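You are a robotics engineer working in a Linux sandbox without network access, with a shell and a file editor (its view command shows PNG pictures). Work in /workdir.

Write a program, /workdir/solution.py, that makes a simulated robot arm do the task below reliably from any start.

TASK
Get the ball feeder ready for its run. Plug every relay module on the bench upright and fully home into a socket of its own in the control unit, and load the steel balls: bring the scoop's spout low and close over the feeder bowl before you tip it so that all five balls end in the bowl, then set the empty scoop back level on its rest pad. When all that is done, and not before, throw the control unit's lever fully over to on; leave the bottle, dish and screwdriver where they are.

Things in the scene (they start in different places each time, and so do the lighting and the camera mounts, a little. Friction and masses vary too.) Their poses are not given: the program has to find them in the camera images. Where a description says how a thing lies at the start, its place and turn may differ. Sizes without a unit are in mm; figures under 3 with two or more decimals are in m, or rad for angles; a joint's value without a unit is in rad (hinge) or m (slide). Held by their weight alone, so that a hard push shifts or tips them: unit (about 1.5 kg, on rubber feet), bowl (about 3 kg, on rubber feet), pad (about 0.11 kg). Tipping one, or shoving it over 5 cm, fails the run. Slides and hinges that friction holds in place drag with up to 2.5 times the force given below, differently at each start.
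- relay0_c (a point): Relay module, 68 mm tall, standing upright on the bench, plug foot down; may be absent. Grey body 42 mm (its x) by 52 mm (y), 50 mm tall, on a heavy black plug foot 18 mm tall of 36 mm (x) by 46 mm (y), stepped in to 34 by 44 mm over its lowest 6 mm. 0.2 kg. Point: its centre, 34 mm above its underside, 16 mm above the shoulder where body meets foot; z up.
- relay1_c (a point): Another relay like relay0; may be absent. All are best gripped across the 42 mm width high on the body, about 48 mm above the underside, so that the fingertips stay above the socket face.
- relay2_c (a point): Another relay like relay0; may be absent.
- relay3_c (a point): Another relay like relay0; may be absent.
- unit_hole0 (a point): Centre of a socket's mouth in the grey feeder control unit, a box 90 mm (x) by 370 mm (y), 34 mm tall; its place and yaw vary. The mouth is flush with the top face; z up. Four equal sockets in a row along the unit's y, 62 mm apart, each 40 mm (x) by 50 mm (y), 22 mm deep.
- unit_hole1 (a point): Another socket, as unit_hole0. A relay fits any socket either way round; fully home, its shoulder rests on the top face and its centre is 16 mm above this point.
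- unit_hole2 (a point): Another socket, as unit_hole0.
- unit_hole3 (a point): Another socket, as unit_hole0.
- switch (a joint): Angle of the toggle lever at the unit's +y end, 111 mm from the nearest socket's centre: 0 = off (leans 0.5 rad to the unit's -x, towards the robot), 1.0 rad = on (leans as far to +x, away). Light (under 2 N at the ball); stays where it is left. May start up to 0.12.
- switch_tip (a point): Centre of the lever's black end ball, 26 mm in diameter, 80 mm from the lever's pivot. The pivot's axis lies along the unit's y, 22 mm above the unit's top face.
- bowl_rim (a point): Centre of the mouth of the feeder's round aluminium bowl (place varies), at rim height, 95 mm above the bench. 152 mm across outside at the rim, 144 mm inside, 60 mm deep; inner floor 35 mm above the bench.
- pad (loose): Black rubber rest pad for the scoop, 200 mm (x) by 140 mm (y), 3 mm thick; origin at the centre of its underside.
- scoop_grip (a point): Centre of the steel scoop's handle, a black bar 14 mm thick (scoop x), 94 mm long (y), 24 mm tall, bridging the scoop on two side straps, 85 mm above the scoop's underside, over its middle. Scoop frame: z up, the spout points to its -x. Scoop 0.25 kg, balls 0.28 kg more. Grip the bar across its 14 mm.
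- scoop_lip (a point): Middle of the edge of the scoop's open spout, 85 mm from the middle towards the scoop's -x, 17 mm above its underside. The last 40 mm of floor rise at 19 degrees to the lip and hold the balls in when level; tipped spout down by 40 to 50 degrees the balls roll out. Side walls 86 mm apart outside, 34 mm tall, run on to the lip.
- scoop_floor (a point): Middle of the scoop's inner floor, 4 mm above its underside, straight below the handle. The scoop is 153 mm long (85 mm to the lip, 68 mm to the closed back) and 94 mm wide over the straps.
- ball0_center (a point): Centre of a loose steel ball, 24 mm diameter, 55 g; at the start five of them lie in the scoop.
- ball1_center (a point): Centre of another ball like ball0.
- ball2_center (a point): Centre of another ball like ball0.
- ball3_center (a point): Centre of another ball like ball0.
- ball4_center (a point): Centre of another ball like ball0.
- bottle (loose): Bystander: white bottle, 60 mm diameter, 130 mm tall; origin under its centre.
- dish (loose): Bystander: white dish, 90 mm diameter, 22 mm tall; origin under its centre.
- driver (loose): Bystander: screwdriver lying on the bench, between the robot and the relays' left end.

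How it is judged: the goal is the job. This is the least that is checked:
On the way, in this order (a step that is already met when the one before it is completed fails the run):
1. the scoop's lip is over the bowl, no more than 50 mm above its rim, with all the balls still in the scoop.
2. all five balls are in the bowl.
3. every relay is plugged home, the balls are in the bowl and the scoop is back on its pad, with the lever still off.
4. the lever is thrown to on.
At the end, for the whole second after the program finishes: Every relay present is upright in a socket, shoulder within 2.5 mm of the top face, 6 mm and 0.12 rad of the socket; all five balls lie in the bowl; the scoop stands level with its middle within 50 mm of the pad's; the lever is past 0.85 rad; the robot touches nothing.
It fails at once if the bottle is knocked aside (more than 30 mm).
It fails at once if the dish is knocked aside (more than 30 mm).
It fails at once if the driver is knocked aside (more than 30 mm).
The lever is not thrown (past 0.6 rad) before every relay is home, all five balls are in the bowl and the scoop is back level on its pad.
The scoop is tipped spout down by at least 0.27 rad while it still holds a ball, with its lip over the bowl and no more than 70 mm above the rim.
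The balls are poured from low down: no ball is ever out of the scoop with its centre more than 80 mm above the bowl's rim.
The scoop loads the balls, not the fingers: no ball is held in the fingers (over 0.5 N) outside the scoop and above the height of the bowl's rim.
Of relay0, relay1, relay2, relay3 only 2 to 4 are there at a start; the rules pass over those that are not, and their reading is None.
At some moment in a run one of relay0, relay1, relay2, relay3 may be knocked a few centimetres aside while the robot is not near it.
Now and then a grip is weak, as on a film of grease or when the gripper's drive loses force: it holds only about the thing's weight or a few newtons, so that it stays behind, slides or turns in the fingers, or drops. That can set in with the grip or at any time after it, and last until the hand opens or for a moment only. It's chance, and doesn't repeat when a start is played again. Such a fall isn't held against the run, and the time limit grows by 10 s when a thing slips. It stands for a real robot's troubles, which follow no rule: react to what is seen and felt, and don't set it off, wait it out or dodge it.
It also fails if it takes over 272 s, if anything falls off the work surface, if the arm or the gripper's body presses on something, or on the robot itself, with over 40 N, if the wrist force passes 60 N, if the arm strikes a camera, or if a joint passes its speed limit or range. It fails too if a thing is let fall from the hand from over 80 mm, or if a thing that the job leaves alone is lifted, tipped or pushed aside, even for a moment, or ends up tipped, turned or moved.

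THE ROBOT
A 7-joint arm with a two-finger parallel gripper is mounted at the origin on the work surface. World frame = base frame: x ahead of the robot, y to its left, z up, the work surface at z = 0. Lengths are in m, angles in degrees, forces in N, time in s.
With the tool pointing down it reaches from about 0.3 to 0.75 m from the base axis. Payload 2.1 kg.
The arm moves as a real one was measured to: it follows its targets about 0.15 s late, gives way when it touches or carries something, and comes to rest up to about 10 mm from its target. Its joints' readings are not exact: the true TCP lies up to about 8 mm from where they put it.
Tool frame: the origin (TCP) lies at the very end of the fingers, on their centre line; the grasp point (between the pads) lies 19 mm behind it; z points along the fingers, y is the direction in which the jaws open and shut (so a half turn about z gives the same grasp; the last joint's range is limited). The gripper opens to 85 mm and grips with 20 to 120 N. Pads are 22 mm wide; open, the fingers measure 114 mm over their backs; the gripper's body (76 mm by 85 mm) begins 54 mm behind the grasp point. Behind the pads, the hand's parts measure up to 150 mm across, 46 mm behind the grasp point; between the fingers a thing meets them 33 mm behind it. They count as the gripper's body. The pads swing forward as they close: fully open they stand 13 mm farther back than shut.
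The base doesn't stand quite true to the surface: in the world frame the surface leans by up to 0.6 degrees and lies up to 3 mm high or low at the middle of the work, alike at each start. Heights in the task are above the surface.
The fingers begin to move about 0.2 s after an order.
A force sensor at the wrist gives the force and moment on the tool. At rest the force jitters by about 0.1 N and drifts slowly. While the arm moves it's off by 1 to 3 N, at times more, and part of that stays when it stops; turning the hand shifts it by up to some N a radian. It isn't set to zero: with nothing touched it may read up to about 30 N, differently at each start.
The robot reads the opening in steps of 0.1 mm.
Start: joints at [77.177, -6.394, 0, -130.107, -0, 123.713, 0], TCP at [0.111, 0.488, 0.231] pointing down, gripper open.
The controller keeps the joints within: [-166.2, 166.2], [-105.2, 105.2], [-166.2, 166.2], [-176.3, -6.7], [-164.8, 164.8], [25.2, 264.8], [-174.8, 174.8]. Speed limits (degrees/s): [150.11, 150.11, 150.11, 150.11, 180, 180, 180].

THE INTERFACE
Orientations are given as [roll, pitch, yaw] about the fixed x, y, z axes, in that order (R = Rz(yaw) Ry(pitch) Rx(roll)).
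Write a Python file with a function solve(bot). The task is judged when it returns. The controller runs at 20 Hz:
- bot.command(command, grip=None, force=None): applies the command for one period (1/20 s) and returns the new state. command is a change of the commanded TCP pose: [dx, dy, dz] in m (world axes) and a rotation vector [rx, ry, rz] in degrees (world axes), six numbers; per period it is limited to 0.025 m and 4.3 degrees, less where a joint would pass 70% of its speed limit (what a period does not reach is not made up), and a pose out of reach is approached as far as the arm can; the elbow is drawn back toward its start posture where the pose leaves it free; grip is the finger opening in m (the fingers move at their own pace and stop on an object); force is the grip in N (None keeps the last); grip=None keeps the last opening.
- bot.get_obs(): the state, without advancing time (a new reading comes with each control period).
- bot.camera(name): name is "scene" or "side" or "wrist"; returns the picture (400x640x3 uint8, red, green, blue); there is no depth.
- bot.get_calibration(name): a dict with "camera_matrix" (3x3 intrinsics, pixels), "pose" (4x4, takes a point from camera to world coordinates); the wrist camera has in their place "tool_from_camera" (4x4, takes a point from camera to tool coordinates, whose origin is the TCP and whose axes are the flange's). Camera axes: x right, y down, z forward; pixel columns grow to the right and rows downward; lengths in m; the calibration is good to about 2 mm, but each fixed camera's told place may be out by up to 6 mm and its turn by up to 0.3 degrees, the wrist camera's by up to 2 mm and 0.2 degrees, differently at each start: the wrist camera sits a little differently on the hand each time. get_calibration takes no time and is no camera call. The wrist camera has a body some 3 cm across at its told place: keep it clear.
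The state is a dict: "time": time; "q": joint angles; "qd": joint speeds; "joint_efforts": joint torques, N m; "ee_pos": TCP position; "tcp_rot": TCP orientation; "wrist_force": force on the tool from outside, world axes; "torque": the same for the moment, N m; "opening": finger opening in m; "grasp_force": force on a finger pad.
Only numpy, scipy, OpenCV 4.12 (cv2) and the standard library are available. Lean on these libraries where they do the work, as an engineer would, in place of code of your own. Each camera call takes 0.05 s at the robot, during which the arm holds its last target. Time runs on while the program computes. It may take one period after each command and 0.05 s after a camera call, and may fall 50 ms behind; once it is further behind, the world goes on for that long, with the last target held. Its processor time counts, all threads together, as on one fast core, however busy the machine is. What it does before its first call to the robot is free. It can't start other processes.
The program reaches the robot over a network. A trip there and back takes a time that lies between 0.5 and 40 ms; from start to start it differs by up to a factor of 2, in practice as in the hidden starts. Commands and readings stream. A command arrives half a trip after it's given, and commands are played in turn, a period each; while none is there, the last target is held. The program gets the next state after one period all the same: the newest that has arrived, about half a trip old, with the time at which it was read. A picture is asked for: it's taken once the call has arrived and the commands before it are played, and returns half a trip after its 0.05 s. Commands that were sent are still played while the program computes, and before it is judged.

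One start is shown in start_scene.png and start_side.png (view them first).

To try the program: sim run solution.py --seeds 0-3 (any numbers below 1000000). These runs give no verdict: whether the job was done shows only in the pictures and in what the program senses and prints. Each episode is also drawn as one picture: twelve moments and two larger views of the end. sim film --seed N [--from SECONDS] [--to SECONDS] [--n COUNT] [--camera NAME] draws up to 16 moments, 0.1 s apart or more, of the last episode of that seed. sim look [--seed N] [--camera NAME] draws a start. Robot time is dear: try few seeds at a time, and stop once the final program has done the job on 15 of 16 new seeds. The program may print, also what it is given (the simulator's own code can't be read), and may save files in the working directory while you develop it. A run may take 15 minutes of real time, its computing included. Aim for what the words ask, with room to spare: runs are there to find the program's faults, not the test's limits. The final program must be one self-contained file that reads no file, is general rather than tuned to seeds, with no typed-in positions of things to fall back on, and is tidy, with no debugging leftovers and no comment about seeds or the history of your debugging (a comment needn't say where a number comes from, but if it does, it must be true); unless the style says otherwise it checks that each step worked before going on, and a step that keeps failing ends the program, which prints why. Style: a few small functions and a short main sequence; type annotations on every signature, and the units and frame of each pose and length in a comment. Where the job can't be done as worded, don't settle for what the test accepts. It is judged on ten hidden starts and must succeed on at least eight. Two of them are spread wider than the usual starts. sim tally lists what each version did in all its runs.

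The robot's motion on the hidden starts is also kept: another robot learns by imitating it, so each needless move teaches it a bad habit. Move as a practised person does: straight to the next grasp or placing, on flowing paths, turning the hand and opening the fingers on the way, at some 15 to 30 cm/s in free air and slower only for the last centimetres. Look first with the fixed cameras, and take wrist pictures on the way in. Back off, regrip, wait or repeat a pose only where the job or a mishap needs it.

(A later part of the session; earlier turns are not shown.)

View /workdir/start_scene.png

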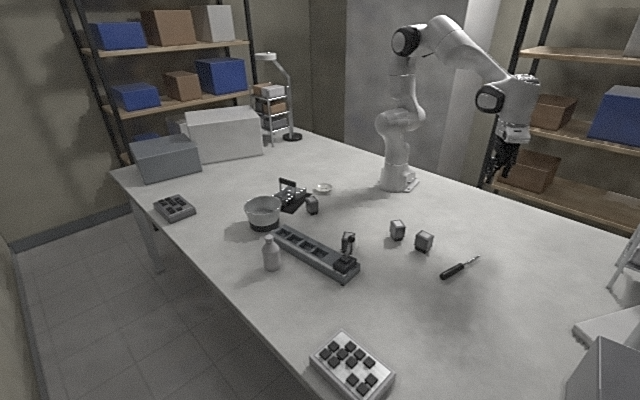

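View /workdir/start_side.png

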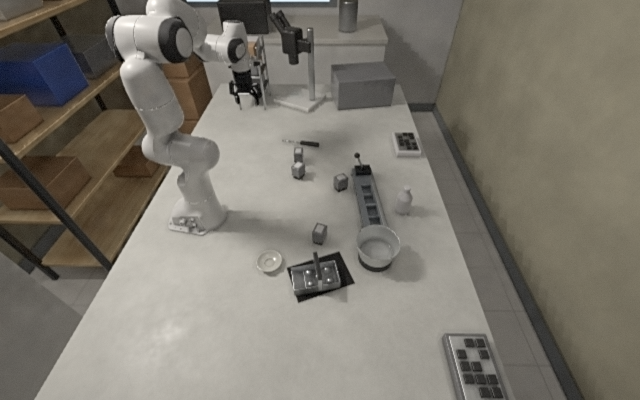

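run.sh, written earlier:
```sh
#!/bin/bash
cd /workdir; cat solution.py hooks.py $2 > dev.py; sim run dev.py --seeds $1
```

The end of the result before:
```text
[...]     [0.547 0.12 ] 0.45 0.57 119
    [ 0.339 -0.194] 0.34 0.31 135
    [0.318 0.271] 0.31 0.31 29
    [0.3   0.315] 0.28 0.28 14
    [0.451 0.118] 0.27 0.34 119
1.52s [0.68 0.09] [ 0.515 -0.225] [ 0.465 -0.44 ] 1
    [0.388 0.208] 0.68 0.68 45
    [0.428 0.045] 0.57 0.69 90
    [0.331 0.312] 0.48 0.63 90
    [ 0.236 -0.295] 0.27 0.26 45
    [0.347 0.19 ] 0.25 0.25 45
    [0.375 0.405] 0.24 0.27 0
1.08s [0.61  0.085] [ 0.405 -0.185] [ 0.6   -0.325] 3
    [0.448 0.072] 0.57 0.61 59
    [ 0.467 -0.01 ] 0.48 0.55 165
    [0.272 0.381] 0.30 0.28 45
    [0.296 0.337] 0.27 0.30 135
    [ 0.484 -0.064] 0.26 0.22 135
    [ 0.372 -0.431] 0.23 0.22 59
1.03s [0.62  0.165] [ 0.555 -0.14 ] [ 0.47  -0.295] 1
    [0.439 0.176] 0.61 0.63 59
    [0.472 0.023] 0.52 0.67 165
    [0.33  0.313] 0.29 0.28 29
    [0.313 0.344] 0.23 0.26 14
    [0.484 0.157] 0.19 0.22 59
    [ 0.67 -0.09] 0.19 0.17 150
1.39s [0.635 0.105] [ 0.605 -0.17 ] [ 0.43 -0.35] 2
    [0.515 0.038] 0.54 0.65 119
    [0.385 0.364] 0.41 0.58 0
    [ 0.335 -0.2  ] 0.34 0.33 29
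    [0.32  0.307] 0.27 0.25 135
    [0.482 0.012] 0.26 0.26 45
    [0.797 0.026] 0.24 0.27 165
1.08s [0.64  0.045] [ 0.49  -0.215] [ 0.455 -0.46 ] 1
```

```bash
cd /workdir; sed -i 's/if score > 0.6:/if score > 0.45:/' solution.py; time ./run.sh 0
```

```text
seed 0: ran (21.2 s, 0.69 s of it while the program computed)
  peaks (forces smoothed over 0.04 s; joint_speed as a share of its limit): {'wrist_N': 11.04, 'joint_speed': 0.34}
  printed:
    0.10 relay? [0.416 0.192] 0.67 0.68 45.00
    0.10 relay? [ 0.5   -0.083] 0.51 0.62 90.00
    0.10 relay? [0.325 0.368] 0.38 0.59 15.00
    0.10 relay? [0.266 0.277] 0.30 0.32 0.00
    0.10 relay? [0.253 0.325] 0.23 0.22 0.00
    0.10 relay? [0.768 0.056] 0.22 0.28 150.00
    2.10 relay [0.3341 0.3687 0.0024] 4.83 1.00 from [0.325 0.368 0.   ] 15.00
    6.80 held [-0.2799  3.2187 -0.6079] [ 0.7877 -0.4701 -0.6942] 1.00
    6.80 unit [ 0.5699  0.149  -0.0031] -6.17 0.83 from [0.565 0.145 0.   ] -6.00
    9.15 pressed [-1.4113 -0.5201 18.0602]
    10.25 held [-0.5292  3.0612 -0.5395] [ 0.6742 -0.2659 -0.7925] 1.00
    10.25 unit [ 0.5699  0.1494 -0.0033] -5.96 0.74 from [ 0.5699  0.149  -0.0031] -6.17
    12.05 pressed [ 0.2102 -0.0985  6.5625]
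    13.85 held [-0.0839  3.2457 -0.5426] [ 0.8456 -0.6192 -0.6369] 1.00
    13.85 unit [ 0.5701  0.1485 -0.0029] -6.03 0.71 from [ 0.5699  0.1494 -0.0033] -5.96
    15.10 pressed [0.823  0.2963 6.1334]
    16.30 held [ 0.0795  3.1025 -0.5186] [ 0.7455 -0.76   -0.6303] 1.00
    16.30 unit [ 0.5702  0.1492 -0.0036] -6.03 0.79 from [ 0.5701  0.1485 -0.0029] -6.03
    18.15 pressed [0.7609 0.1756 6.8979]
    Stopped: a relay will not go into its socket.
    saved data/r_20786140.pkl
seed 0 drawn, picture: /workdir/pics/film_14_0.png
1 run

real	1m0.448s
user	0m0.053s
sys	0m0.028s
```

```bash
cd /workdir; python3 show.py 20786140; python3 trace.py 20786140 1.5 12.3
```

View /workdir/v.png

```text
1.54 [211.4 427.0 185.6] err [-60.1  29.2  26.5] [ 0.8  0.2 -9.9] trim [ 2.2  0.2 -1.8] F [-0.7  1.0 -0.2] 85.0 0
1.59 [221.1 421.2 181.2] err [-61.1  29.3  26.9] [ 0.7 -0.2 -9.7] trim [ 2.3  0.5 -1.8] F [-1.0  0.8  0.4] 85.0 0
1.64 [230.8 415.3 176.9] err [-62.1  29.5  27.5] [ 0.6 -0.5 -9.4] trim [ 2.4  0.7 -1.9] F [-0.4  0.2  1.5] 85.0 0
1.69 [240.6 409.6 172.7] err [-63.0  29.7  28.1] [ 0.5 -0.8 -9.2] trim [ 2.6  1.0 -2.1] F [-0.8 -0.3 -0.3] 85.0 0
1.74 [250.7 403.8 168.5] err [-63.6  29.8  28.7] [ 0.3 -1.0 -8.9] trim [ 2.7  1.2 -2.3] F [-0.8  0.3  0.3] 85.0 0
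1.79 [261.0 397.9 164.1] err [-64.0  29.9  29.1] [ 0.1 -1.1 -8.7] trim [ 2.9  1.5 -2.6] F [-1.9  0.4 -0.3] 85.0 0
1.84 [271.6 392.0 159.6] err [-53.4  24.0  32.1] [-0.0 -1.2 -7.1] trim [ 3.1  1.7 -2.9] F [-0.7 -0.1 -0.0] 85.0 0
1.89 [282.2 386.1 154.9] err [-42.8  18.1  34.9] [-0.2 -1.1 -5.5] trim [ 3.3  1.9 -3.2] F [0.3 0.3 0.7] 85.0 0
1.94 [292.7 380.1 149.9] err [-32.3  12.1  29.9] [-0.4 -1.1 -4.0] trim [ 3.5  2.2 -3.5] F [ 0.5 -0.1  0.1] 85.0 0
1.99 [302.5 373.9 144.4] err [-22.5   5.9  24.4] [-0.5 -0.9 -2.5] trim [ 3.8  2.6 -3.8] F [-0.2  0.0  0.4] 85.0 0
2.04 [311.1 368.4 138.7] err [-13.9   0.4  18.7] [-0.6 -0.7 -1.2] trim [ 4.1  3.2 -3.9] F [ 0.7 -0.6 -0.0] 79.4 0
2.15 [323.0 361.4 126.7] err [-3.8 -6.7 14.2] [-0.7 -0.1  2.9] trim [ 3.8  4.7 -3.5] F [-0.3 -0.6 -1.0] 65.0 0
2.20 [325.1 361.0 122.4] err [-3.5 -7.2 17.4] [-0.6  0.2  5.6] trim [ 3.6  6.2 -3.1] F [-1.0 -1.0 -0.5] 64.0 0
2.25 [325.8 361.9 119.3] err [-4.6 -6.5 21.9] [-0.6  0.4  8.0] trim [ 3.4  7.4 -2.6] F [-0.7 -0.4 -0.1] 64.0 0
2.30 [325.9 363.5 117.1] err [-6.3 -5.0 27.2] [-0.6  0.5 10.2] trim [ 3.2  8.3 -2.1] F [-1.2  0.3  0.0] 64.0 0
2.35 [325.8 365.4 115.5] err [-8.2 -3.2 33.1] [-0.6  0.6 12.4] trim [ 3.2  8.8 -1.9] F [-1.3  0.1 -0.1] 64.0 0
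2.40 [325.8 367.3 113.8] err [-8.3 -1.4 31.4] [-0.5  0.6 12.0] trim [ 3.4  9.0 -1.9] F [-1.5  0.2  0.2] 64.0 0
2.45 [326.0 368.7 111.2] err [-8.0  0.0 28.8] [-0.5  0.5 11.1] trim [ 3.7  8.9 -2.2] F [-1.6  0.9  0.8] 64.0 0
2.50 [326.8 369.5 107.2] err [-7.3  0.8 24.9] [-0.4  0.4  9.6] trim [ 4.2  8.6 -2.6] F [-1.8  0.3  0.7] 64.0 0
2.55 [328.0 369.6 101.9] err [-6.0  0.9 19.5] [-0.3  0.3  7.9] trim [ 4.8  8.4 -3.1] F [-1.4  0.3  0.7] 64.0 0
2.60 [329.7 369.0  95.7] err [-4.4  0.4 13.3] [-0.2  0.3  6.2] trim [ 5.3  8.3 -3.8] F [-1.4 -0.6  0.1] 64.0 0
2.65 [331.6 368.4  89.4] err [-2.5 -0.2  7.0] [-0.1  0.3  4.8] trim [ 5.7  8.4 -4.5] F [-0.6 -0.1 -0.3] 64.0 0
2.70 [333.4 368.0  84.0] err [-0.6 -0.7  6.2] [-0.0  0.4  3.5] trim [ 5.8  8.5 -4.6] F [-0.8  0.3 -1.3] 64.0 0
2.75 [335.1 368.0  80.0] err [ 1.1 -0.7  6.8] [0.0 0.4 2.5] trim [ 5.5  8.6 -4.1] F [-0.3  0.4 -1.5] 64.0 0
2.80 [336.4 368.4  77.5] err [ 2.4 -0.2  8.9] [0.1 0.4 1.7] trim [ 5.1  8.7 -3.1] F [-0.1 -0.0 -1.2] 64.0 0
2.85 [337.3 369.2  76.4] err [ 3.3  0.5 12.4] [0.1 0.3 0.9] trim [ 4.4  8.6 -2.1] F [-0.4 -0.3 -0.2] 64.0 0
2.90 [337.7 370.0  76.1] err [ 3.6  1.3 16.7] [0.1 0.2 0.3] trim [ 3.7  8.3 -1.3] F [-0.2 -0.1  0.1] 64.0 0
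2.95 [337.4 370.7  75.9] err [ 3.4  2.0 21.1] [ 0.1  0.1 -0.3] trim [ 3.0  7.9 -0.9] F [-0.4  0.1  0.4] 64.0 0
3.00 [337.0 371.3  75.5] err [ 2.9  2.7 25.3] [ 0.1  0.0 -0.7] trim [ 2.4  7.4 -1.0] F [-0.9 -0.4  0.6] 64.0 0
3.05 [336.4 371.8  74.3] err [ 2.4  3.2 28.7] [ 0.1 -0.0 -1.0] trim [ 1.9  6.7 -1.4] F [-0.6 -0.1  1.2] 64.0 0
3.10 [335.8 371.9  72.0] err [ 1.7  3.2 31.0] [ 0.2 -0.1 -1.1] trim [ 1.6  6.1 -2.0] F [-0.2  0.8  1.1] 64.0 0
3.15 [334.9 371.4  68.2] err [ 0.8  2.8 31.8] [ 0.2 -0.1 -1.2] trim [ 1.4  5.5 -2.7] F [-0.5  0.3  0.6] 64.0 0
3.20 [334.0 370.6  63.4] err [-0.1  1.9 27.1] [ 0.2 -0.0 -1.3] trim [ 1.5  5.1 -3.4] F [-0.9 -0.2  0.5] 64.0 0
3.25 [333.2 369.6  57.9] err [-0.9  0.9 21.5] [ 0.2  0.1 -1.4] trim [ 1.6  5.0 -4.0] F [-0.7 -0.2  0.6] 64.0 0
3.30 [332.6 368.7  52.1] err [-1.4  0.0 15.7] [ 0.2  0.1 -1.4] trim [ 1.9  5.0 -4.4] F [-0.7 -0.4 -0.1] 64.0 0
3.35 [332.4 367.9  46.3] err [-1.7 -0.7  9.9] [ 0.1  0.2 -1.4] trim [ 2.3  5.1 -4.7] F [-1.1 -0.8 -0.1] 64.0 0
3.40 [332.4 367.6  41.1] err [-1.7 -1.1  4.7] [ 0.1  0.3 -1.4] trim [ 2.6  5.3 -4.8] F [-1.2 -0.4 -0.1] 64.0 0
3.45 [332.6 367.4  36.7] err [-1.4 -1.3  0.3] [-0.0  0.3 -1.4] trim [ 2.9  5.6 -4.6] F [-1.0  0.1 -0.0] 64.0 0
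3.50 [332.9 367.4  33.4] err [-1.1 -1.3 -3.0] [-0.1  0.3 -1.3] trim [ 3.1  5.8 -3.9] F [-0.5  0.3 -1.1] 64.0 0
3.55 [333.3 367.6  31.5] err [-0.8 -1.1 -4.9] [-0.2  0.2 -1.1] trim [ 3.3  6.1 -2.9] F [-0.6 -0.2 -1.0] 64.0 0
3.60 [333.7 367.8  30.8] err [-0.4 -0.8 -5.6] [-0.2  0.1 -0.9] trim [ 3.3  6.2 -1.8] F [-1.0  0.2 -0.9] 64.0 0
3.65 [334.2 368.3  31.1] err [ 0.1 -0.4 -5.3] [-0.3 -0.0 -0.7] trim [ 3.3  6.3 -0.7] F [-1.0 -0.0 -0.4] 64.0 0
3.70 [335.0 368.9  31.6] err [ 1.0  0.3 -4.8] [-0.3 -0.1 -0.5] trim [3.1 6.2 0.2] F [-0.8 -0.1  0.0] 64.0 0
3.75 [335.9 369.8  32.3] err [ 1.8  1.1 -4.1] [-0.3 -0.2 -0.3] trim [2.8 6.0 1.1] F [-0.7  0.1 -0.2] 64.0 0
3.80 [336.7 370.6  32.9] err [ 2.7  1.9 -3.5] [-0.4 -0.3 -0.1] trim [2.2 5.6 1.7] F [-0.5 -0.1  0.2] 64.0 0
3.85 [337.4 371.4  33.4] err [ 3.3  2.7 -3.0] [-0.4 -0.4 -0.0] trim [1.6 5.1 2.3] F [-0.5 -0.0  0.2] 64.0 0
3.90 [337.7 371.9  33.8] err [ 3.6  3.3 -2.6] [-0.4 -0.5  0.1] trim [0.8 4.5 2.9] F [-0.6 -0.1 -0.2] 64.0 0
3.95 [337.7 372.3  33.9] err [ 3.7  3.6 -2.4] [-0.4 -0.5  0.2] trim [0.1 3.7 3.3] F [-0.7  0.2 -0.0] 64.0 0
4.00 [337.6 372.6  34.0] err [ 3.5  3.9 -2.4] [-0.4 -0.6  0.2] trim [-0.6  2.9  3.8] F [-1.1  0.1 -0.1] 64.0 0
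4.05 [337.4 372.8  34.1] err [ 3.3  4.2 -2.3] [-0.4 -0.6  0.2] trim [-1.3  2.1  4.3] F [-0.8  0.0 -0.0] 64.0 0
4.10 [337.2 373.1  34.2] err [ 3.1  4.5 -2.1] [-0.4 -0.6  0.2] trim [-1.9  1.2  4.7] F [-0.8 -0.0 -0.0] 64.0 0
4.15 [337.1 373.4  34.5] err [ 3.0  4.7 -1.9] [-0.4 -0.7  0.2] trim [-2.5  0.3  5.1] F [-0.8 -0.0 -0.1] 64.0 0
4.20 [337.1 373.7  34.9] err [ 3.1  5.0 -1.5] [-0.4 -0.7  0.2] trim [-3.1 -0.7  5.4] F [-0.7 -0.0  0.1] 64.0 0
4.25 [337.2 373.9  35.2] err [ 3.1  5.2 -1.2] [-0.4 -0.8  0.2] trim [-3.7 -1.8  5.6] F [-0.6  0.0  0.2] 64.0 0
4.30 [337.0 373.8  35.5] err [ 3.0  5.2 -0.8] [-0.4 -0.8  0.2] trim [-4.3 -2.8  5.8] F [-0.6  0.1  0.1] 64.0 0
4.35 [336.6 373.3  35.8] err [ 2.6  4.7 -0.6] [-0.3 -0.7  0.2] trim [-4.9 -3.7  5.9] F [-0.6 -0.0 -0.3] 64.0 0
4.40 [336.0 372.6  35.9] err [ 1.9  3.9 -0.4] [-0.2 -0.7  0.2] trim [-5.2 -4.5  6.0] F [-1.0  0.3 -0.0] 64.0 0
4.45 [335.3 371.8  36.1] err [ 1.3  3.1 -0.3] [-0.0 -0.6  0.2] trim [-5.5 -5.2  6.1] F [-0.5  0.3 -0.3] 64.0 0
4.50 [334.6 371.0  36.3] err [ 0.5  2.3 -0.1] [ 0.1 -0.5  0.1] trim [-5.6 -5.6  6.1] F [-0.6  0.1 -0.1] 64.0 0
4.55 [333.9 370.2  36.5] err [-0.2  1.5  0.1] [ 0.2 -0.5  0.1] trim [-5.6 -5.9  6.1] F [-0.4  0.4 -0.2] 64.0 0
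4.60 [333.3 369.5  36.7] err [-0.8  0.9  0.3] [ 0.3 -0.4  0.1] trim [-5.4 -6.1  6.0] F [-0.5  0.3  0.0] 64.0 0
4.65 [332.8 369.0  36.9] err [-1.2  0.3  0.5] [ 0.3 -0.3  0.2] trim [-5.2 -6.1  5.9] F [-0.6  0.1 -0.0] 64.0 0
4.70 [332.6 368.5  37.0] err [-1.5 -0.2  0.6] [ 0.4 -0.3  0.3] trim [-4.9 -6.1  5.8] F [-0.8 -0.0  0.1] 64.0 0
4.75 [332.6 368.1  37.1] err [-1.5 -0.5  0.7] [ 0.3 -0.2  0.4] trim [-4.6 -6.0  5.6] F [-0.8 -0.1  0.1] 58.1 0
4.80 [332.6 367.9  37.1] err [-1.5 -0.8  0.7] [ 0.3 -0.2  0.5] trim [-4.3 -5.8  5.5] F [-0.8  0.1 -0.2] 50.8 0
4.85 [332.7 367.7  37.1] err [-1.3 -0.9  0.7] [ 0.3 -0.1  0.5] trim [-4.3 -5.8  5.5] F [-0.7 -0.0 -0.2] 43.4 0
4.90 [333.0 368.0  38.1] err [-1.0 -0.7  1.7] [ 0.2 -0.1  0.5] trim [-4.3 -5.8  5.5] F [-0.2  0.5 -1.0] 41.2 62
4.95 [333.0 367.9  38.3] err [ -1.1  -0.8 -10.4] [ 0.2 -0.1  0.5] trim [-4.1 -5.7  5.1] F [-0.6  0.4 -1.5] 41.2 62
5.00 [332.6 367.3  37.9] err [ -1.5  -1.3 -23.2] [0.2 0.0 0.4] trim [-3.8 -5.4  4.8] F [-0.6  0.0 -1.7] 41.2 62
5.05 [332.1 366.8  37.5] err [ -1.9  -1.8 -36.1] [0.2 0.1 0.4] trim [-3.4 -5.0  4.6] F [-1.0 -0.1 -2.0] 41.2 62
5.10 [332.2 366.8  37.6] err [ -1.9  -1.9 -48.4] [0.2 0.1 0.4] trim [-3.0 -4.7  4.6] F [-1.0  0.0 -2.3] 41.2 63
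5.15 [332.3 366.9  38.2] err [-12.4   6.3 -47.8] [0.1 0.1 0.8] trim [-2.7 -4.3  4.9] F [-1.3 -0.2 -3.2] 41.2 63
5.20 [332.7 367.2  40.3] err [-22.8  14.7 -45.7] [0.1 0.1 1.3] trim [-2.4 -4.0  5.3] F [-1.0 -0.8 -4.0] 41.2 63
5.25 [333.5 368.0  44.8] err [-32.7  23.6 -41.2] [0.0 0.1 1.7] trim [-2.2 -3.9  5.8] F [-1.2 -1.2 -3.7] 41.2 63
5.30 [335.1 369.0  52.1] err [-41.8  32.7 -33.9] [-0.0 -0.0  2.1] trim [-2.2 -4.1  6.4] F [-1.0 -0.0 -3.9] 41.2 63
5.35 [337.7 369.7  61.7] err [-50.0  41.4 -24.3] [-0.1 -0.2  2.4] trim [-2.1 -4.7  7.2] F [-1.6  1.3 -1.9] 41.2 63
5.40 [341.7 368.5  72.1] err [-56.6  48.4 -13.9] [-0.2 -0.4  2.6] trim [-2.0 -5.4  8.1] F [-2.8  2.8 -2.3] 41.2 63
5.45 [347.8 364.4  81.6] err [-61.3  52.3  -4.4] [-0.3 -0.5  2.4] trim [-1.8 -6.1  8.6] F [-2.6  2.3  0.0] 41.2 63
5.50 [356.0 356.9  88.7] err [-63.8  52.9   2.7] [-0.4 -0.5  2.1] trim [-1.6 -6.6  8.1] F [-2.9  1.3  0.4] 41.2 63
5.55 [365.9 346.6  93.1] err [-64.6  50.7   7.1] [-0.4 -0.5  1.8] trim [-1.4 -6.9  6.7] F [-1.7  1.6  1.2] 41.2 63
5.60 [377.0 334.7  95.0] err [-64.2  46.9   9.0] [-0.4 -0.3  1.5] trim [-1.3 -7.0  4.9] F [-1.2  0.5  0.1] 41.2 63
5.65 [388.3 322.4  95.4] err [-63.6  42.7   9.4] [-0.4 -0.2  1.4] trim [-1.1 -6.9  3.0] F [-0.9 -0.1 -0.8] 41.2 63
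5.70 [399.2 310.6  95.2] err [-63.5  38.9   9.2] [-0.4 -0.1  1.4] trim [-0.9 -6.6  1.1] F [-0.2 -1.1 -0.7] 41.2 63
5.75 [409.6 299.8  94.5] err [-63.7  36.3   8.5] [-0.4  0.1  1.5] trim [-0.8 -6.2 -0.6] F [-0.1 -1.6 -0.9] 41.2 63
5.80 [419.8 290.4  93.4] err [-64.2  35.0   7.4] [-0.5  0.2  1.7] trim [-0.6 -5.7 -2.0] F [ 0.1 -0.9 -1.1] 41.2 63
5.85 [430.0 282.1  91.9] err [-64.8  34.7   5.9] [-0.6  0.4  2.0] trim [-0.4 -5.1 -3.2] F [-0.4 -0.8 -1.8] 41.2 63
5.90 [440.2 274.4  90.1] err [-65.3  35.1   4.1] [-0.7  0.6  2.3] trim [-0.1 -4.6 -4.0] F [-0.7 -1.3 -0.9] 41.2 63
5.95 [450.7 266.8  88.2] err [-65.5  35.6   2.2] [-0.7  0.8  2.6] trim [ 0.1 -4.1 -4.5] F [ 0.3  0.2 -1.1] 41.2 63
6.00 [461.5 259.4  86.4] err [-65.4  36.3   0.4] [-0.8  0.9  2.9] trim [ 0.3 -3.7 -4.6] F [ 0.1  1.0 -1.2] 41.2 63
6.05 [472.4 251.7  84.8] err [-65.2  36.7  -1.2] [-0.8  1.0  3.1] trim [ 0.6 -3.2 -4.3] F [-0.7  0.5 -1.9] 41.2 63
6.10 [483.5 244.0  83.6] err [-64.8  37.1  -2.4] [-0.7  1.0  3.2] trim [ 0.8 -2.8 -3.8] F [-0.3  0.9 -1.6] 41.2 63
6.15 [494.7 236.1  82.8] err [-64.4  37.3  -3.2] [-0.6  1.0  3.3] trim [ 1.0 -2.4 -3.2] F [-1.1  0.6 -1.6] 41.2 63
6.20 [505.9 228.1  82.6] err [-63.9  37.4  -3.4] [-0.5  0.9  3.3] trim [ 1.1 -2.0 -2.5] F [-0.8  0.1 -1.7] 41.2 63
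6.25 [517.1 220.1  82.8] err [-52.7  29.3  -2.2] [-0.4  0.8  2.8] trim [ 1.3 -1.6 -1.9] F [-1.2 -0.3 -1.8] 41.2 63
6.30 [528.1 212.0  83.5] err [-41.7  21.3  -1.5] [-0.3  0.6  2.2] trim [ 1.5 -1.3 -1.4] F [-1.3 -1.1 -1.9] 41.2 63
6.35 [538.8 204.2  84.3] err [-31.0  13.4  -0.7] [-0.2  0.5  1.7] trim [ 1.6 -0.8 -1.1] F [-0.6 -0.4 -1.2] 41.2 63
6.40 [548.9 196.7  85.3] err [-20.9   5.9   0.3] [-0.1  0.3  1.2] trim [ 1.8 -0.3 -0.9] F [ 0.0 -0.3 -2.3] 41.2 63
6.45 [557.9 190.0  85.9] err [-11.9  -0.8   0.9] [-0.0  0.2  0.7] trim [ 2.0  0.4 -1.0] F [ 0.7 -0.5 -1.7] 41.2 63
6.50 [565.1 184.6  86.1] err [-4.8 -6.1  1.1] [0.1 0.1 0.3] trim [ 2.0  1.8 -1.1] F [ 0.1 -1.6 -1.8] 41.2 63
6.55 [570.0 181.3  85.6] err [ 0.2 -9.4  0.6] [ 0.3  0.1 -0.0] trim [ 1.8  3.7 -1.1] F [ 0.4 -2.3 -1.6] 41.2 63
6.60 [572.7 180.7  84.7] err [  2.9 -10.1  -0.3] [ 0.4  0.1 -0.2] trim [ 1.2  5.8 -1.1] F [ 0.7 -1.8 -1.7] 41.2 63
6.65 [573.5 182.3  83.6] err [ 3.7 -8.5 -1.4] [ 0.6  0.1 -0.1] trim [ 0.4  7.5 -0.8] F [ 0.9 -1.3 -1.9] 41.2 63
6.70 [573.1 185.7  82.5] err [ 3.3 -5.1 -2.5] [0.7 0.0 0.2] trim [-0.3  8.5 -0.3] F [ 1.1 -0.6 -1.5] 41.2 63
6.75 [572.0 189.9  81.7] err [ 2.2 -0.9 -3.3] [ 0.8 -0.1  0.5] trim [-0.7  8.7  0.4] F [-0.1 -0.1 -2.0] 41.2 63
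6.85 [569.6 197.0  81.3] err [-1.9  6.0  0.8] [ 0.9 -0.3  0.9] trim [-0.7  7.4  1.1] F [-0.1  0.8 -1.4] 41.2 63
6.90 [569.0 198.7  81.2] err [-4.1  7.4  5.2] [ 1.0 -0.3  0.8] trim [-0.5  5.8  1.9] F [-0.8  0.8 -1.3] 41.2 63
6.95 [568.8 199.1  81.2] err [-6.0  7.6  9.7] [ 1.0 -0.4  0.7] trim [-0.3  4.1  2.6] F [-0.6  0.6 -1.8] 41.2 63
7.00 [569.0 198.7  81.2] err [-5.8  7.2  9.7] [ 1.0 -0.4  0.6] trim [-0.1  2.6  3.3] F [-0.5  0.6 -1.6] 41.2 63
7.05 [569.4 197.7  81.2] err [-5.5  6.2  9.7] [ 1.0 -0.4  0.4] trim [0.1 1.2 3.6] F [-0.5  0.2 -1.6] 41.2 63
7.10 [569.9 196.1  81.2] err [-4.9  4.6  9.7] [ 1.0 -0.4  0.2] trim [0.4 0.1 3.6] F [-0.4  0.5 -1.5] 41.2 63
7.15 [570.4 194.3  81.0] err [-4.4  2.8  9.5] [ 1.0 -0.3  0.1] trim [ 0.8 -0.5  3.2] F [-0.1  0.5 -0.9] 41.2 63
7.20 [570.7 192.4  80.2] err [-4.1  0.9  8.7] [ 1.0 -0.3 -0.1] trim [ 1.3 -0.7  2.4] F [-0.4  0.1 -1.3] 41.2 63
7.25 [570.7 190.9  78.9] err [-4.2 -0.6  7.4] [ 1.2 -0.3 -0.3] trim [ 2.0 -0.6  1.4] F [-0.3  0.1 -1.9] 41.2 63
7.30 [570.4 189.7  77.3] err [-4.5 -1.8  5.8] [ 1.3 -0.2 -0.4] trim [ 2.8 -0.2  0.4] F [-0.4 -0.3 -1.9] 41.2 63
7.35 [570.3 189.2  75.6] err [-4.6 -2.3  4.1] [ 1.4 -0.2 -0.5] trim [ 3.7  0.2 -0.4] F [-0.0 -0.3 -1.5] 41.2 63
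7.40 [570.5 189.5  74.1] err [-4.3 -2.0  2.6] [ 1.3 -0.2 -0.6] trim [ 4.6  0.6 -0.9] F [-0.4 -0.1 -1.4] 41.2 63
7.45 [571.1 190.2  72.7] err [-3.8 -1.4  1.3] [ 1.2 -0.2 -0.5] trim [ 5.3  0.9 -1.2] F [-0.4  0.2 -1.9] 41.2 63
7.50 [571.7 191.0  71.7] err [-3.1 -0.5  0.2] [ 1.0 -0.2 -0.5] trim [ 5.9  1.0 -1.2] F [-2.9 -1.3  7.3] 41.2 64
7.55 [571.9 191.1  71.7] err [-3.0 -0.4  0.2] [ 0.9 -0.0 -0.4] trim [ 6.5  1.1 -1.2] F [-1.9 -0.4  3.0] 41.2 63
7.60 [572.2 191.3  71.7] err [-2.7 -0.2  0.2] [ 0.7  0.1 -0.3] trim [ 7.1  1.1 -1.3] F [-2.4 -0.9  2.4] 41.2 63
7.65 [572.8 191.7  71.9] err [-2.1  0.2  0.4] [ 0.6  0.1 -0.2] trim [ 7.5  1.1 -1.4] F [-1.4 -0.4 -0.4] 41.2 63
7.70 [573.9 192.3  72.0] err [-0.9  0.8  0.5] [ 0.3  0.1 -0.2] trim [ 7.7  0.9 -1.5] F [-0.5  0.3 -1.7] 41.2 63
7.75 [575.1 192.8  71.7] err [0.2 1.3 0.2] [-0.0  0.1 -0.1] trim [ 7.6  0.7 -1.5] F [-0.6  0.4 -1.5] 41.2 63
7.80 [575.8 193.1  71.2] err [ 1.0  1.5 -0.3] [-0.2  0.0 -0.0] trim [ 7.4  0.4 -1.4] F [-0.2  0.5 -1.7] 41.2 63
7.85 [576.4 193.0  70.6] err [ 1.5  1.5 -0.9] [-0.4  0.0 -0.0] trim [ 7.1  0.1 -1.3] F [-0.2  0.3 -1.7] 41.2 63
7.90 [576.7 192.7  70.0] err [ 1.9  1.2 -1.5] [-0.4  0.0  0.0] trim [ 6.7 -0.2 -1.0] F [-0.4  0.4 -1.7] 41.2 63
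7.95 [576.8 192.3  69.7] err [ 2.0  0.8 -1.8] [-0.5  0.0  0.0] trim [ 6.3 -0.3 -0.6] F [-0.4  0.2 -1.9] 41.2 63
8.00 [576.9 191.9  69.6] err [ 2.1  0.4 -1.9] [-0.4  0.0  0.0] trim [ 5.9 -0.4 -0.2] F [-0.6  0.1 -1.8] 41.2 63
8.05 [577.0 191.5  69.5] err [ 2.1  0.0 -2.0] [-0.4  0.0  0.0] trim [ 5.5 -0.4  0.2] F [-0.3  0.3 -1.9] 41.2 63
8.10 [577.0 191.3  69.4] err [ 2.2 -0.2 -2.1] [-0.4 -0.0  0.0] trim [ 5.1 -0.4  0.6] F [-0.3  0.2 -1.6] 41.2 63
8.15 [577.0 191.2  69.3] err [ 2.1 -0.4 -2.2] [-0.4 -0.0  0.0] trim [ 4.6 -0.3  1.1] F [-0.4  0.1 -1.8] 41.2 63
8.20 [577.0 191.2  69.2] err [ 2.1 -0.4 -2.3] [-0.4 -0.1  0.0] trim [ 4.2 -0.2  1.5] F [-0.3  0.1 -1.7] 41.2 63
8.25 [576.9 191.3  69.2] err [ 2.0 -0.2 -2.3] [-0.4 -0.1  0.1] trim [ 3.8 -0.2  2.0] F [-0.3 -0.1 -1.7] 41.2 63
8.30 [576.8 191.5  69.1] err [ 1.9  0.0 -2.4] [-0.3 -0.1  0.1] trim [ 3.4 -0.2  2.4] F [-0.2  0.0 -1.7] 41.2 63
8.35 [576.6 191.8  69.0] err [ 1.8  0.3 -2.5] [-0.3 -0.1  0.1] trim [ 3.1 -0.3  2.9] F [-0.5 -0.1 -1.5] 41.2 63
8.40 [576.5 192.1  69.0] err [ 1.7  0.5 -2.5] [-0.3 -0.1  0.1] trim [ 2.7 -0.4  3.4] F [-0.4 -0.0 -1.6] 41.2 63
8.45 [576.4 192.2  68.9] err [ 1.6  0.7 -2.6] [-0.3 -0.1  0.1] trim [ 2.4 -0.5  4.0] F [-0.5  0.1 -1.6] 41.2 63
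8.50 [576.4 192.4  68.9] err [ 1.5  0.8 -0.6] [-0.3 -0.1  0.0] trim [ 2.1 -0.7  4.5] F [-0.3  0.2 -1.7] 41.2 63
8.55 [576.3 192.4  68.8] err [1.5 0.9 1.3] [-0.3 -0.1  0.0] trim [ 1.8 -0.9  5.0] F [-0.4  0.1 -1.7] 41.2 63
8.60 [576.3 192.4  68.8] err [1.5 0.9 3.3] [-0.3 -0.1  0.0] trim [ 1.5 -1.0  5.6] F [-0.3  0.1 -1.7] 41.2 63
8.65 [576.3 192.3  68.7] err [1.4 0.8 5.2] [-0.3 -0.1  0.0] trim [ 1.2 -1.2  6.1] F [-0.3 -0.1 -1.9] 41.2 63
8.70 [576.3 192.2  68.7] err [1.5 0.7 7.2] [-0.3 -0.1  0.0] trim [ 0.9 -1.3  6.5] F [-0.3  0.0 -1.7] 41.2 63
8.75 [576.3 192.1  68.6] err [1.5 0.6 9.2] [-0.3 -0.1 -0.0] trim [ 0.6 -1.4  6.7] F [-0.3  0.1 -1.8] 41.2 63
8.80 [576.3 192.0  68.6] err [ 1.5  0.5 11.1] [-0.3 -0.1 -0.0] trim [ 0.3 -1.5  6.6] F [-0.3  0.1 -1.7] 41.2 63
8.85 [576.3 191.9  68.6] err [ 1.5  0.4 13.1] [-0.3 -0.1 -0.0] trim [ 0.0 -1.6  6.2] F [-0.3  0.2 -1.7] 41.2 63
8.90 [576.0 191.9  68.3] err [ 1.2  0.3 14.8] [-0.2 -0.1 -0.0] trim [-0.2 -1.7  5.6] F [-0.1  0.0 -1.6] 41.2 63
8.95 [575.2 191.7  67.7] err [ 0.4  0.1 16.2] [-0.1 -0.1 -0.0] trim [-0.3 -1.7  4.7] F [-0.7 -0.1 -1.6] 41.2 63
9.00 [574.0 191.3  66.6] err [-0.8 -0.3 17.1] [ 0.0 -0.1 -0.0] trim [-0.1 -1.7  3.6] F [-0.3 -0.2 -1.1] 41.2 63
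9.05 [573.5 191.0  65.7] err [-1.3 -0.5 18.2] [ 0.1 -0.0 -0.1] trim [ 0.1 -1.6  2.4] F [0.9 0.6 4.1] 41.2 64
9.10 [573.5 191.0  65.7] err [-1.4 -0.5 20.2] [ 0.1 -0.1 -0.1] trim [ 0.1 -1.6  2.4] F [0.8 0.3 4.4] 41.2 63
9.15 [573.4 191.0  65.6] err [-1.4 -0.5 22.1] [ 0.1 -0.1 -0.1] trim [ 0.1 -1.6  2.4] F [1.0 0.2 6.7] 41.2 64
9.20 [573.4 191.0  65.4] err [-1.4 -0.5 -4.1] [ 0.1 -0.1 -0.1] trim [ 0.4 -1.5  0.2] F [0.7 0.1 9.1] 41.2 64
9.25 [573.6 191.0  65.5] err [-1.3 -0.5 -8.0] [ 0.1 -0.1 -0.1] trim [ 0.7 -1.4 -2.4] F [-0.6 -0.0  8.0] 41.2 64
9.30 [573.8 191.2  65.8] err [ -1.0  -0.3 -11.7] [ 0.1 -0.1 -0.1] trim [ 0.9 -1.3 -2.6] F [-2.7 -0.8  3.4] 41.2 63
9.35 [573.8 191.2  65.8] err [ -1.0  -0.3 -11.7] [ 0.0 -0.1 -0.0] trim [ 1.1 -1.2 -2.5] F [-2.2 -0.7  4.1] 41.2 63
9.40 [573.8 191.3  65.8] err [ -1.0  -0.3 -11.7] [ 0.0 -0.0  0.0] trim [ 1.3 -1.2 -2.3] F [-2.2 -0.7  4.6] 41.2 63
9.45 [573.9 191.3  65.9] err [ -1.0  -0.2 -11.6] [0.0 0.0 0.0] trim [ 1.5 -1.1 -1.8] F [-2.3 -0.6  2.7] 41.2 63
9.50 [573.9 191.3  66.0] err [ -0.9  -0.2 -11.4] [-0.0  0.0  0.1] trim [ 1.6 -1.1 -0.9] F [-1.4 -0.3 -0.1] 41.2 63
9.55 [574.3 191.5  66.4] err [ -0.5  -0.0 -11.1] [-0.1  0.0  0.1] trim [ 1.7 -1.1  0.3] F [-0.4  0.0 -2.2] 41.2 63
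9.60 [575.2 191.8  67.1] err [  0.3   0.3 -10.4] [-0.2  0.0  0.1] trim [ 1.7 -1.1  2.0] F [-0.1 -0.2 -1.5] 41.2 63
9.65 [576.2 192.2  68.0] err [ 1.4  0.7 -9.5] [-0.3 -0.0  0.1] trim [ 1.4 -1.3  3.7] F [-0.1 -0.3 -1.8] 41.2 63
9.70 [577.3 192.5  69.1] err [ 2.5  1.0 -8.4] [-0.4 -0.1  0.1] trim [ 0.9 -1.5  5.4] F [-0.2  0.2 -2.0] 41.2 63
9.75 [578.3 192.8  70.5] err [ 3.5  1.3 -7.0] [-0.6 -0.2  0.1] trim [ 0.2 -1.7  6.8] F [-0.3 -0.1 -2.0] 41.2 63
9.80 [579.1 193.0  72.0] err [ 4.3  1.5 -5.5] [-0.7 -0.2  0.0] trim [-0.7 -2.0  7.9] F [-0.3  0.2 -1.8] 41.2 63
9.85 [579.6 193.1  73.6] err [ 4.8  1.6 -3.9] [-0.8 -0.3  0.0] trim [-1.6 -2.4  8.7] F [-0.3  0.1 -1.7] 41.2 63
9.90 [579.5 193.0  75.1] err [ 4.6  1.5 -2.4] [-0.7 -0.3  0.0] trim [-2.5 -2.7  9.2] F [-0.6  0.3 -2.1] 41.2 63
9.95 [579.1 192.8  76.7] err [ 4.2  1.3 -0.8] [-0.7 -0.3 -0.0] trim [-3.4 -2.9  9.3] F [-0.4  0.2 -1.9] 41.2 63
10.00 [578.4 192.7  78.0] err [3.5 1.1 0.5] [-0.5 -0.3 -0.0] trim [-4.1 -3.1  9.2] F [-0.3  0.4 -2.0] 41.2 63
10.05 [577.6 192.4  79.2] err [2.8 0.9 1.7] [-0.4 -0.2 -0.0] trim [-4.6 -3.3  8.9] F [-0.4  0.5 -1.9] 41.2 63
10.10 [576.7 192.2  80.0] err [1.9 0.7 2.5] [-0.2 -0.2 -0.0] trim [-5.0 -3.4  8.4] F [-0.1  0.1 -1.6] 41.2 63
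10.15 [576.0 192.0  80.4] err [1.2 0.5 2.9] [-0.1 -0.1 -0.0] trim [-5.3 -3.5  7.8] F [-0.2  0.5 -1.8] 41.2 63
10.20 [575.3 191.8  80.3] err [0.5 0.3 2.9] [ 0.1 -0.1 -0.0] trim [-5.4 -3.6  7.2] F [-0.4  0.3 -1.8] 41.2 63
10.30 [574.3 191.5  79.9] err [-0.6 -0.3  5.6] [ 0.2  0.0 -0.2] trim [-5.3 -3.6  6.7] F [-0.2 -0.1 -1.8] 41.2 63
10.35 [574.1 191.4  79.8] err [-0.9 -0.6  8.6] [ 0.3  0.1 -0.3] trim [-5.1 -3.6  6.3] F [-0.2 -0.1 -1.9] 41.2 63
10.40 [573.9 191.4  79.7] err [-1.1 -0.7  8.5] [ 0.3  0.1 -0.3] trim [-4.9 -3.5  5.8] F [-0.2  0.2 -1.7] 41.2 63
10.45 [573.6 191.3  79.4] err [-1.4 -0.8  8.2] [ 0.3  0.1 -0.3] trim [-4.7 -3.5  5.4] F [-0.2  0.3 -1.8] 41.2 63
10.50 [573.0 191.1  79.0] err [-2.0 -0.9  7.7] [ 0.4  0.1 -0.3] trim [-4.3 -3.4  4.8] F [-0.0  0.1 -1.3] 41.2 63
10.55 [572.1 190.9  78.3] err [-2.8 -1.2  7.0] [ 0.5  0.2 -0.3] trim [-3.7 -3.2  4.3] F [ 0.0  0.1 -1.5] 41.2 63
10.60 [571.0 190.6  77.4] err [-3.9 -1.5  6.1] [ 0.6  0.2 -0.2] trim [-3.0 -3.0  3.6] F [ 0.0 -0.0 -1.7] 41.2 63
10.65 [569.9 190.3  76.4] err [-5.0 -1.8  5.2] [ 0.7  0.3 -0.2] trim [-2.0 -2.6  2.8] F [-0.1 -0.2 -1.5] 41.2 63
10.70 [569.0 190.1  75.6] err [-6.0 -2.0  4.4] [ 0.8  0.3 -0.1] trim [-0.8 -2.3  2.0] F [-0.1 -0.1 -1.5] 41.2 63
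10.75 [568.4 190.0  75.0] err [-6.5 -2.1  3.8] [ 0.9  0.4 -0.1] trim [ 0.5 -1.8  1.2] F [-0.6 -0.1 -1.6] 41.2 63
10.80 [568.2 189.9  74.5] err [-6.8 -2.2  3.3] [ 0.9  0.4 -0.1] trim [ 1.9 -1.4  0.6] F [-0.6 -0.1 -1.6] 41.2 63
10.85 [568.0 189.8  74.0] err [-7.0 -2.3  2.8] [ 1.0  0.4 -0.1] trim [ 3.3 -0.9  0.0] F [-0.5 -0.1 -1.8] 41.2 63
10.90 [568.0 189.7  73.4] err [-6.9 -2.4  2.2] [ 1.0  0.4 -0.0] trim [ 4.7 -0.5 -0.4] F [-0.3  0.0 -1.7] 41.2 63
10.95 [568.5 189.8  72.9] err [-6.5 -2.2  1.7] [ 0.9  0.4 -0.0] trim [ 5.9 -0.0 -0.7] F [-0.2 -0.1 -1.8] 41.2 63
11.00 [569.4 190.0  72.3] err [-5.6 -2.0  1.1] [ 0.7  0.3 -0.0] trim [ 7.1  0.4 -1.0] F [-0.3  0.0 -1.9] 41.2 63
11.05 [570.1 190.2  71.9] err [-4.9 -1.8  0.7] [ 0.6  0.3 -0.0] trim [ 8.0  0.8 -1.1] F [-4.0 -1.2  6.4] 41.2 64
11.10 [570.7 190.5  72.0] err [-4.3 -1.6  0.8] [0.5 0.2 0.0] trim [ 8.9  1.1 -1.2] F [-0.9 -0.4 -1.1] 41.2 63
11.15 [571.6 190.8  72.0] err [-3.3 -1.3  0.8] [0.3 0.2 0.0] trim [ 9.6  1.3 -1.4] F [-1.8 -0.3  0.6] 41.2 63
11.20 [572.4 191.1  72.1] err [-2.6 -1.0  0.9] [0.2 0.1 0.0] trim [10.1  1.5 -1.6] F [-1.5  0.1 -0.6] 41.2 63
11.25 [573.3 191.4  72.1] err [-1.7 -0.7  0.8] [0.0 0.0 0.0] trim [10.4  1.7 -1.7] F [-1.1 -0.1 -0.3] 41.2 63
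11.30 [574.2 191.7  71.9] err [-0.7 -0.4  0.6] [-0.1 -0.0  0.0] trim [10.6  1.7 -1.9] F [-0.7 -0.2 -1.4] 41.2 63
11.35 [575.1 192.0  71.3] err [ 0.2 -0.0  2.0] [-0.2 -0.1  0.0] trim [10.5  1.8 -1.9] F [-0.7 -0.0 -1.6] 41.2 63
11.40 [575.8 192.3  70.6] err [0.8 0.3 3.1] [-0.3 -0.1  0.1] trim [10.4  1.7 -1.8] F [-0.4 -0.1 -1.9] 41.2 63
11.45 [576.3 192.5  69.9] err [1.3 0.5 4.3] [-0.3 -0.1  0.1] trim [10.1  1.6 -1.5] F [-0.4 -0.0 -2.1] 41.2 63
11.50 [576.6 192.7  69.2] err [1.6 0.6 5.5] [-0.3 -0.1  0.1] trim [ 9.8  1.5 -1.2] F [-0.4  0.1 -2.3] 41.2 63
11.55 [576.8 192.7  68.7] err [1.8 0.6 6.8] [-0.3 -0.1  0.1] trim [ 9.4  1.4 -0.8] F [-0.4  0.2 -1.7] 41.2 63
11.60 [576.8 192.7  68.1] err [1.8 0.7 8.1] [-0.2 -0.1  0.1] trim [ 9.0  1.2 -0.5] F [-0.4  0.2 -1.6] 41.2 63
11.65 [576.6 192.6  67.3] err [1.6 0.5 9.2] [-0.2 -0.1  0.1] trim [ 8.7  1.1 -0.4] F [-0.2  0.1 -1.2] 41.2 63
11.70 [576.2 192.5  66.4] err [ 1.3  0.4 10.1] [-0.1 -0.0  0.1] trim [ 8.5  1.0 -0.3] F [-0.5 -0.2 -1.4] 41.2 63
11.75 [575.9 192.3  65.2] err [ 0.9  0.2 10.8] [-0.0 -0.0  0.0] trim [ 8.3  1.0 -0.4] F [-0.2 -0.4 -1.4] 41.2 63
11.80 [575.5 192.2  63.7] err [ 0.6  0.1 11.2] [0.0 0.0 0.0] trim [ 8.2  1.0 -0.6] F [-0.4  0.1 -1.4] 41.2 63
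11.85 [575.3 192.1  62.0] err [ 0.4  0.0 11.3] [0.1 0.0 0.0] trim [ 8.1  1.0 -0.8] F [-0.5 -0.2 -1.3] 41.2 63
11.90 [575.1 192.0  60.1] err [ 0.2 -0.1 11.3] [0.1 0.1 0.0] trim [ 8.0  1.0 -1.0] F [-0.1 -0.1 -1.6] 41.2 63
11.95 [575.1 191.9  58.1] err [ 0.1 -0.2 11.1] [0.1 0.1 0.0] trim [ 8.0  1.0 -1.1] F [ 0.4 -0.2 -1.8] 41.2 63
12.00 [575.1 191.9  55.9] err [ 0.1 -0.2 10.8] [ 0.1  0.1 -0.0] trim [ 8.0  1.1 -1.2] F [-0.2 -0.2 -1.9] 41.2 63
12.05 [575.2 192.0  53.8] err [ 0.2 -0.1 10.6] [ 0.1  0.1 -0.0] trim [ 8.0  1.1 -1.2] F [-6.4 -0.9 23.7] 41.2 66
12.10 [575.4 192.1  53.9] err [ 0.5  0.0 -4.5] [ 0.1  0.1 -0.0] trim [ 7.9  1.1 -1.7] F [-2.4 -0.4  5.0] 41.2 63
12.15 [575.4 192.1  54.0] err [ 0.5  0.1 -9.2] [ 0.1  0.1 -0.0] trim [ 7.8  1.1 -2.4] F [-2.5 -0.5  5.0] 41.2 63
12.20 [575.5 192.2  54.0] err [  0.5   0.1 -13.8] [ 0.1  0.1 -0.0] trim [ 7.7  1.0 -2.6] F [-3.1 -0.7  4.0] 41.2 63
12.25 [575.5 192.2  54.0] err [  0.5   0.1 -18.6] [ 0.1  0.1 -0.0] trim [ 7.6  1.0 -2.6] F [-3.1 -0.7  4.1] 41.2 63
12.30 [575.6 192.1  54.0] err [  0.6   0.1 -23.2] [ 0.1  0.1 -0.0] trim [ 7.4  1.0 -2.3] F [-3.4 -0.7  3.2] 41.2 63
```

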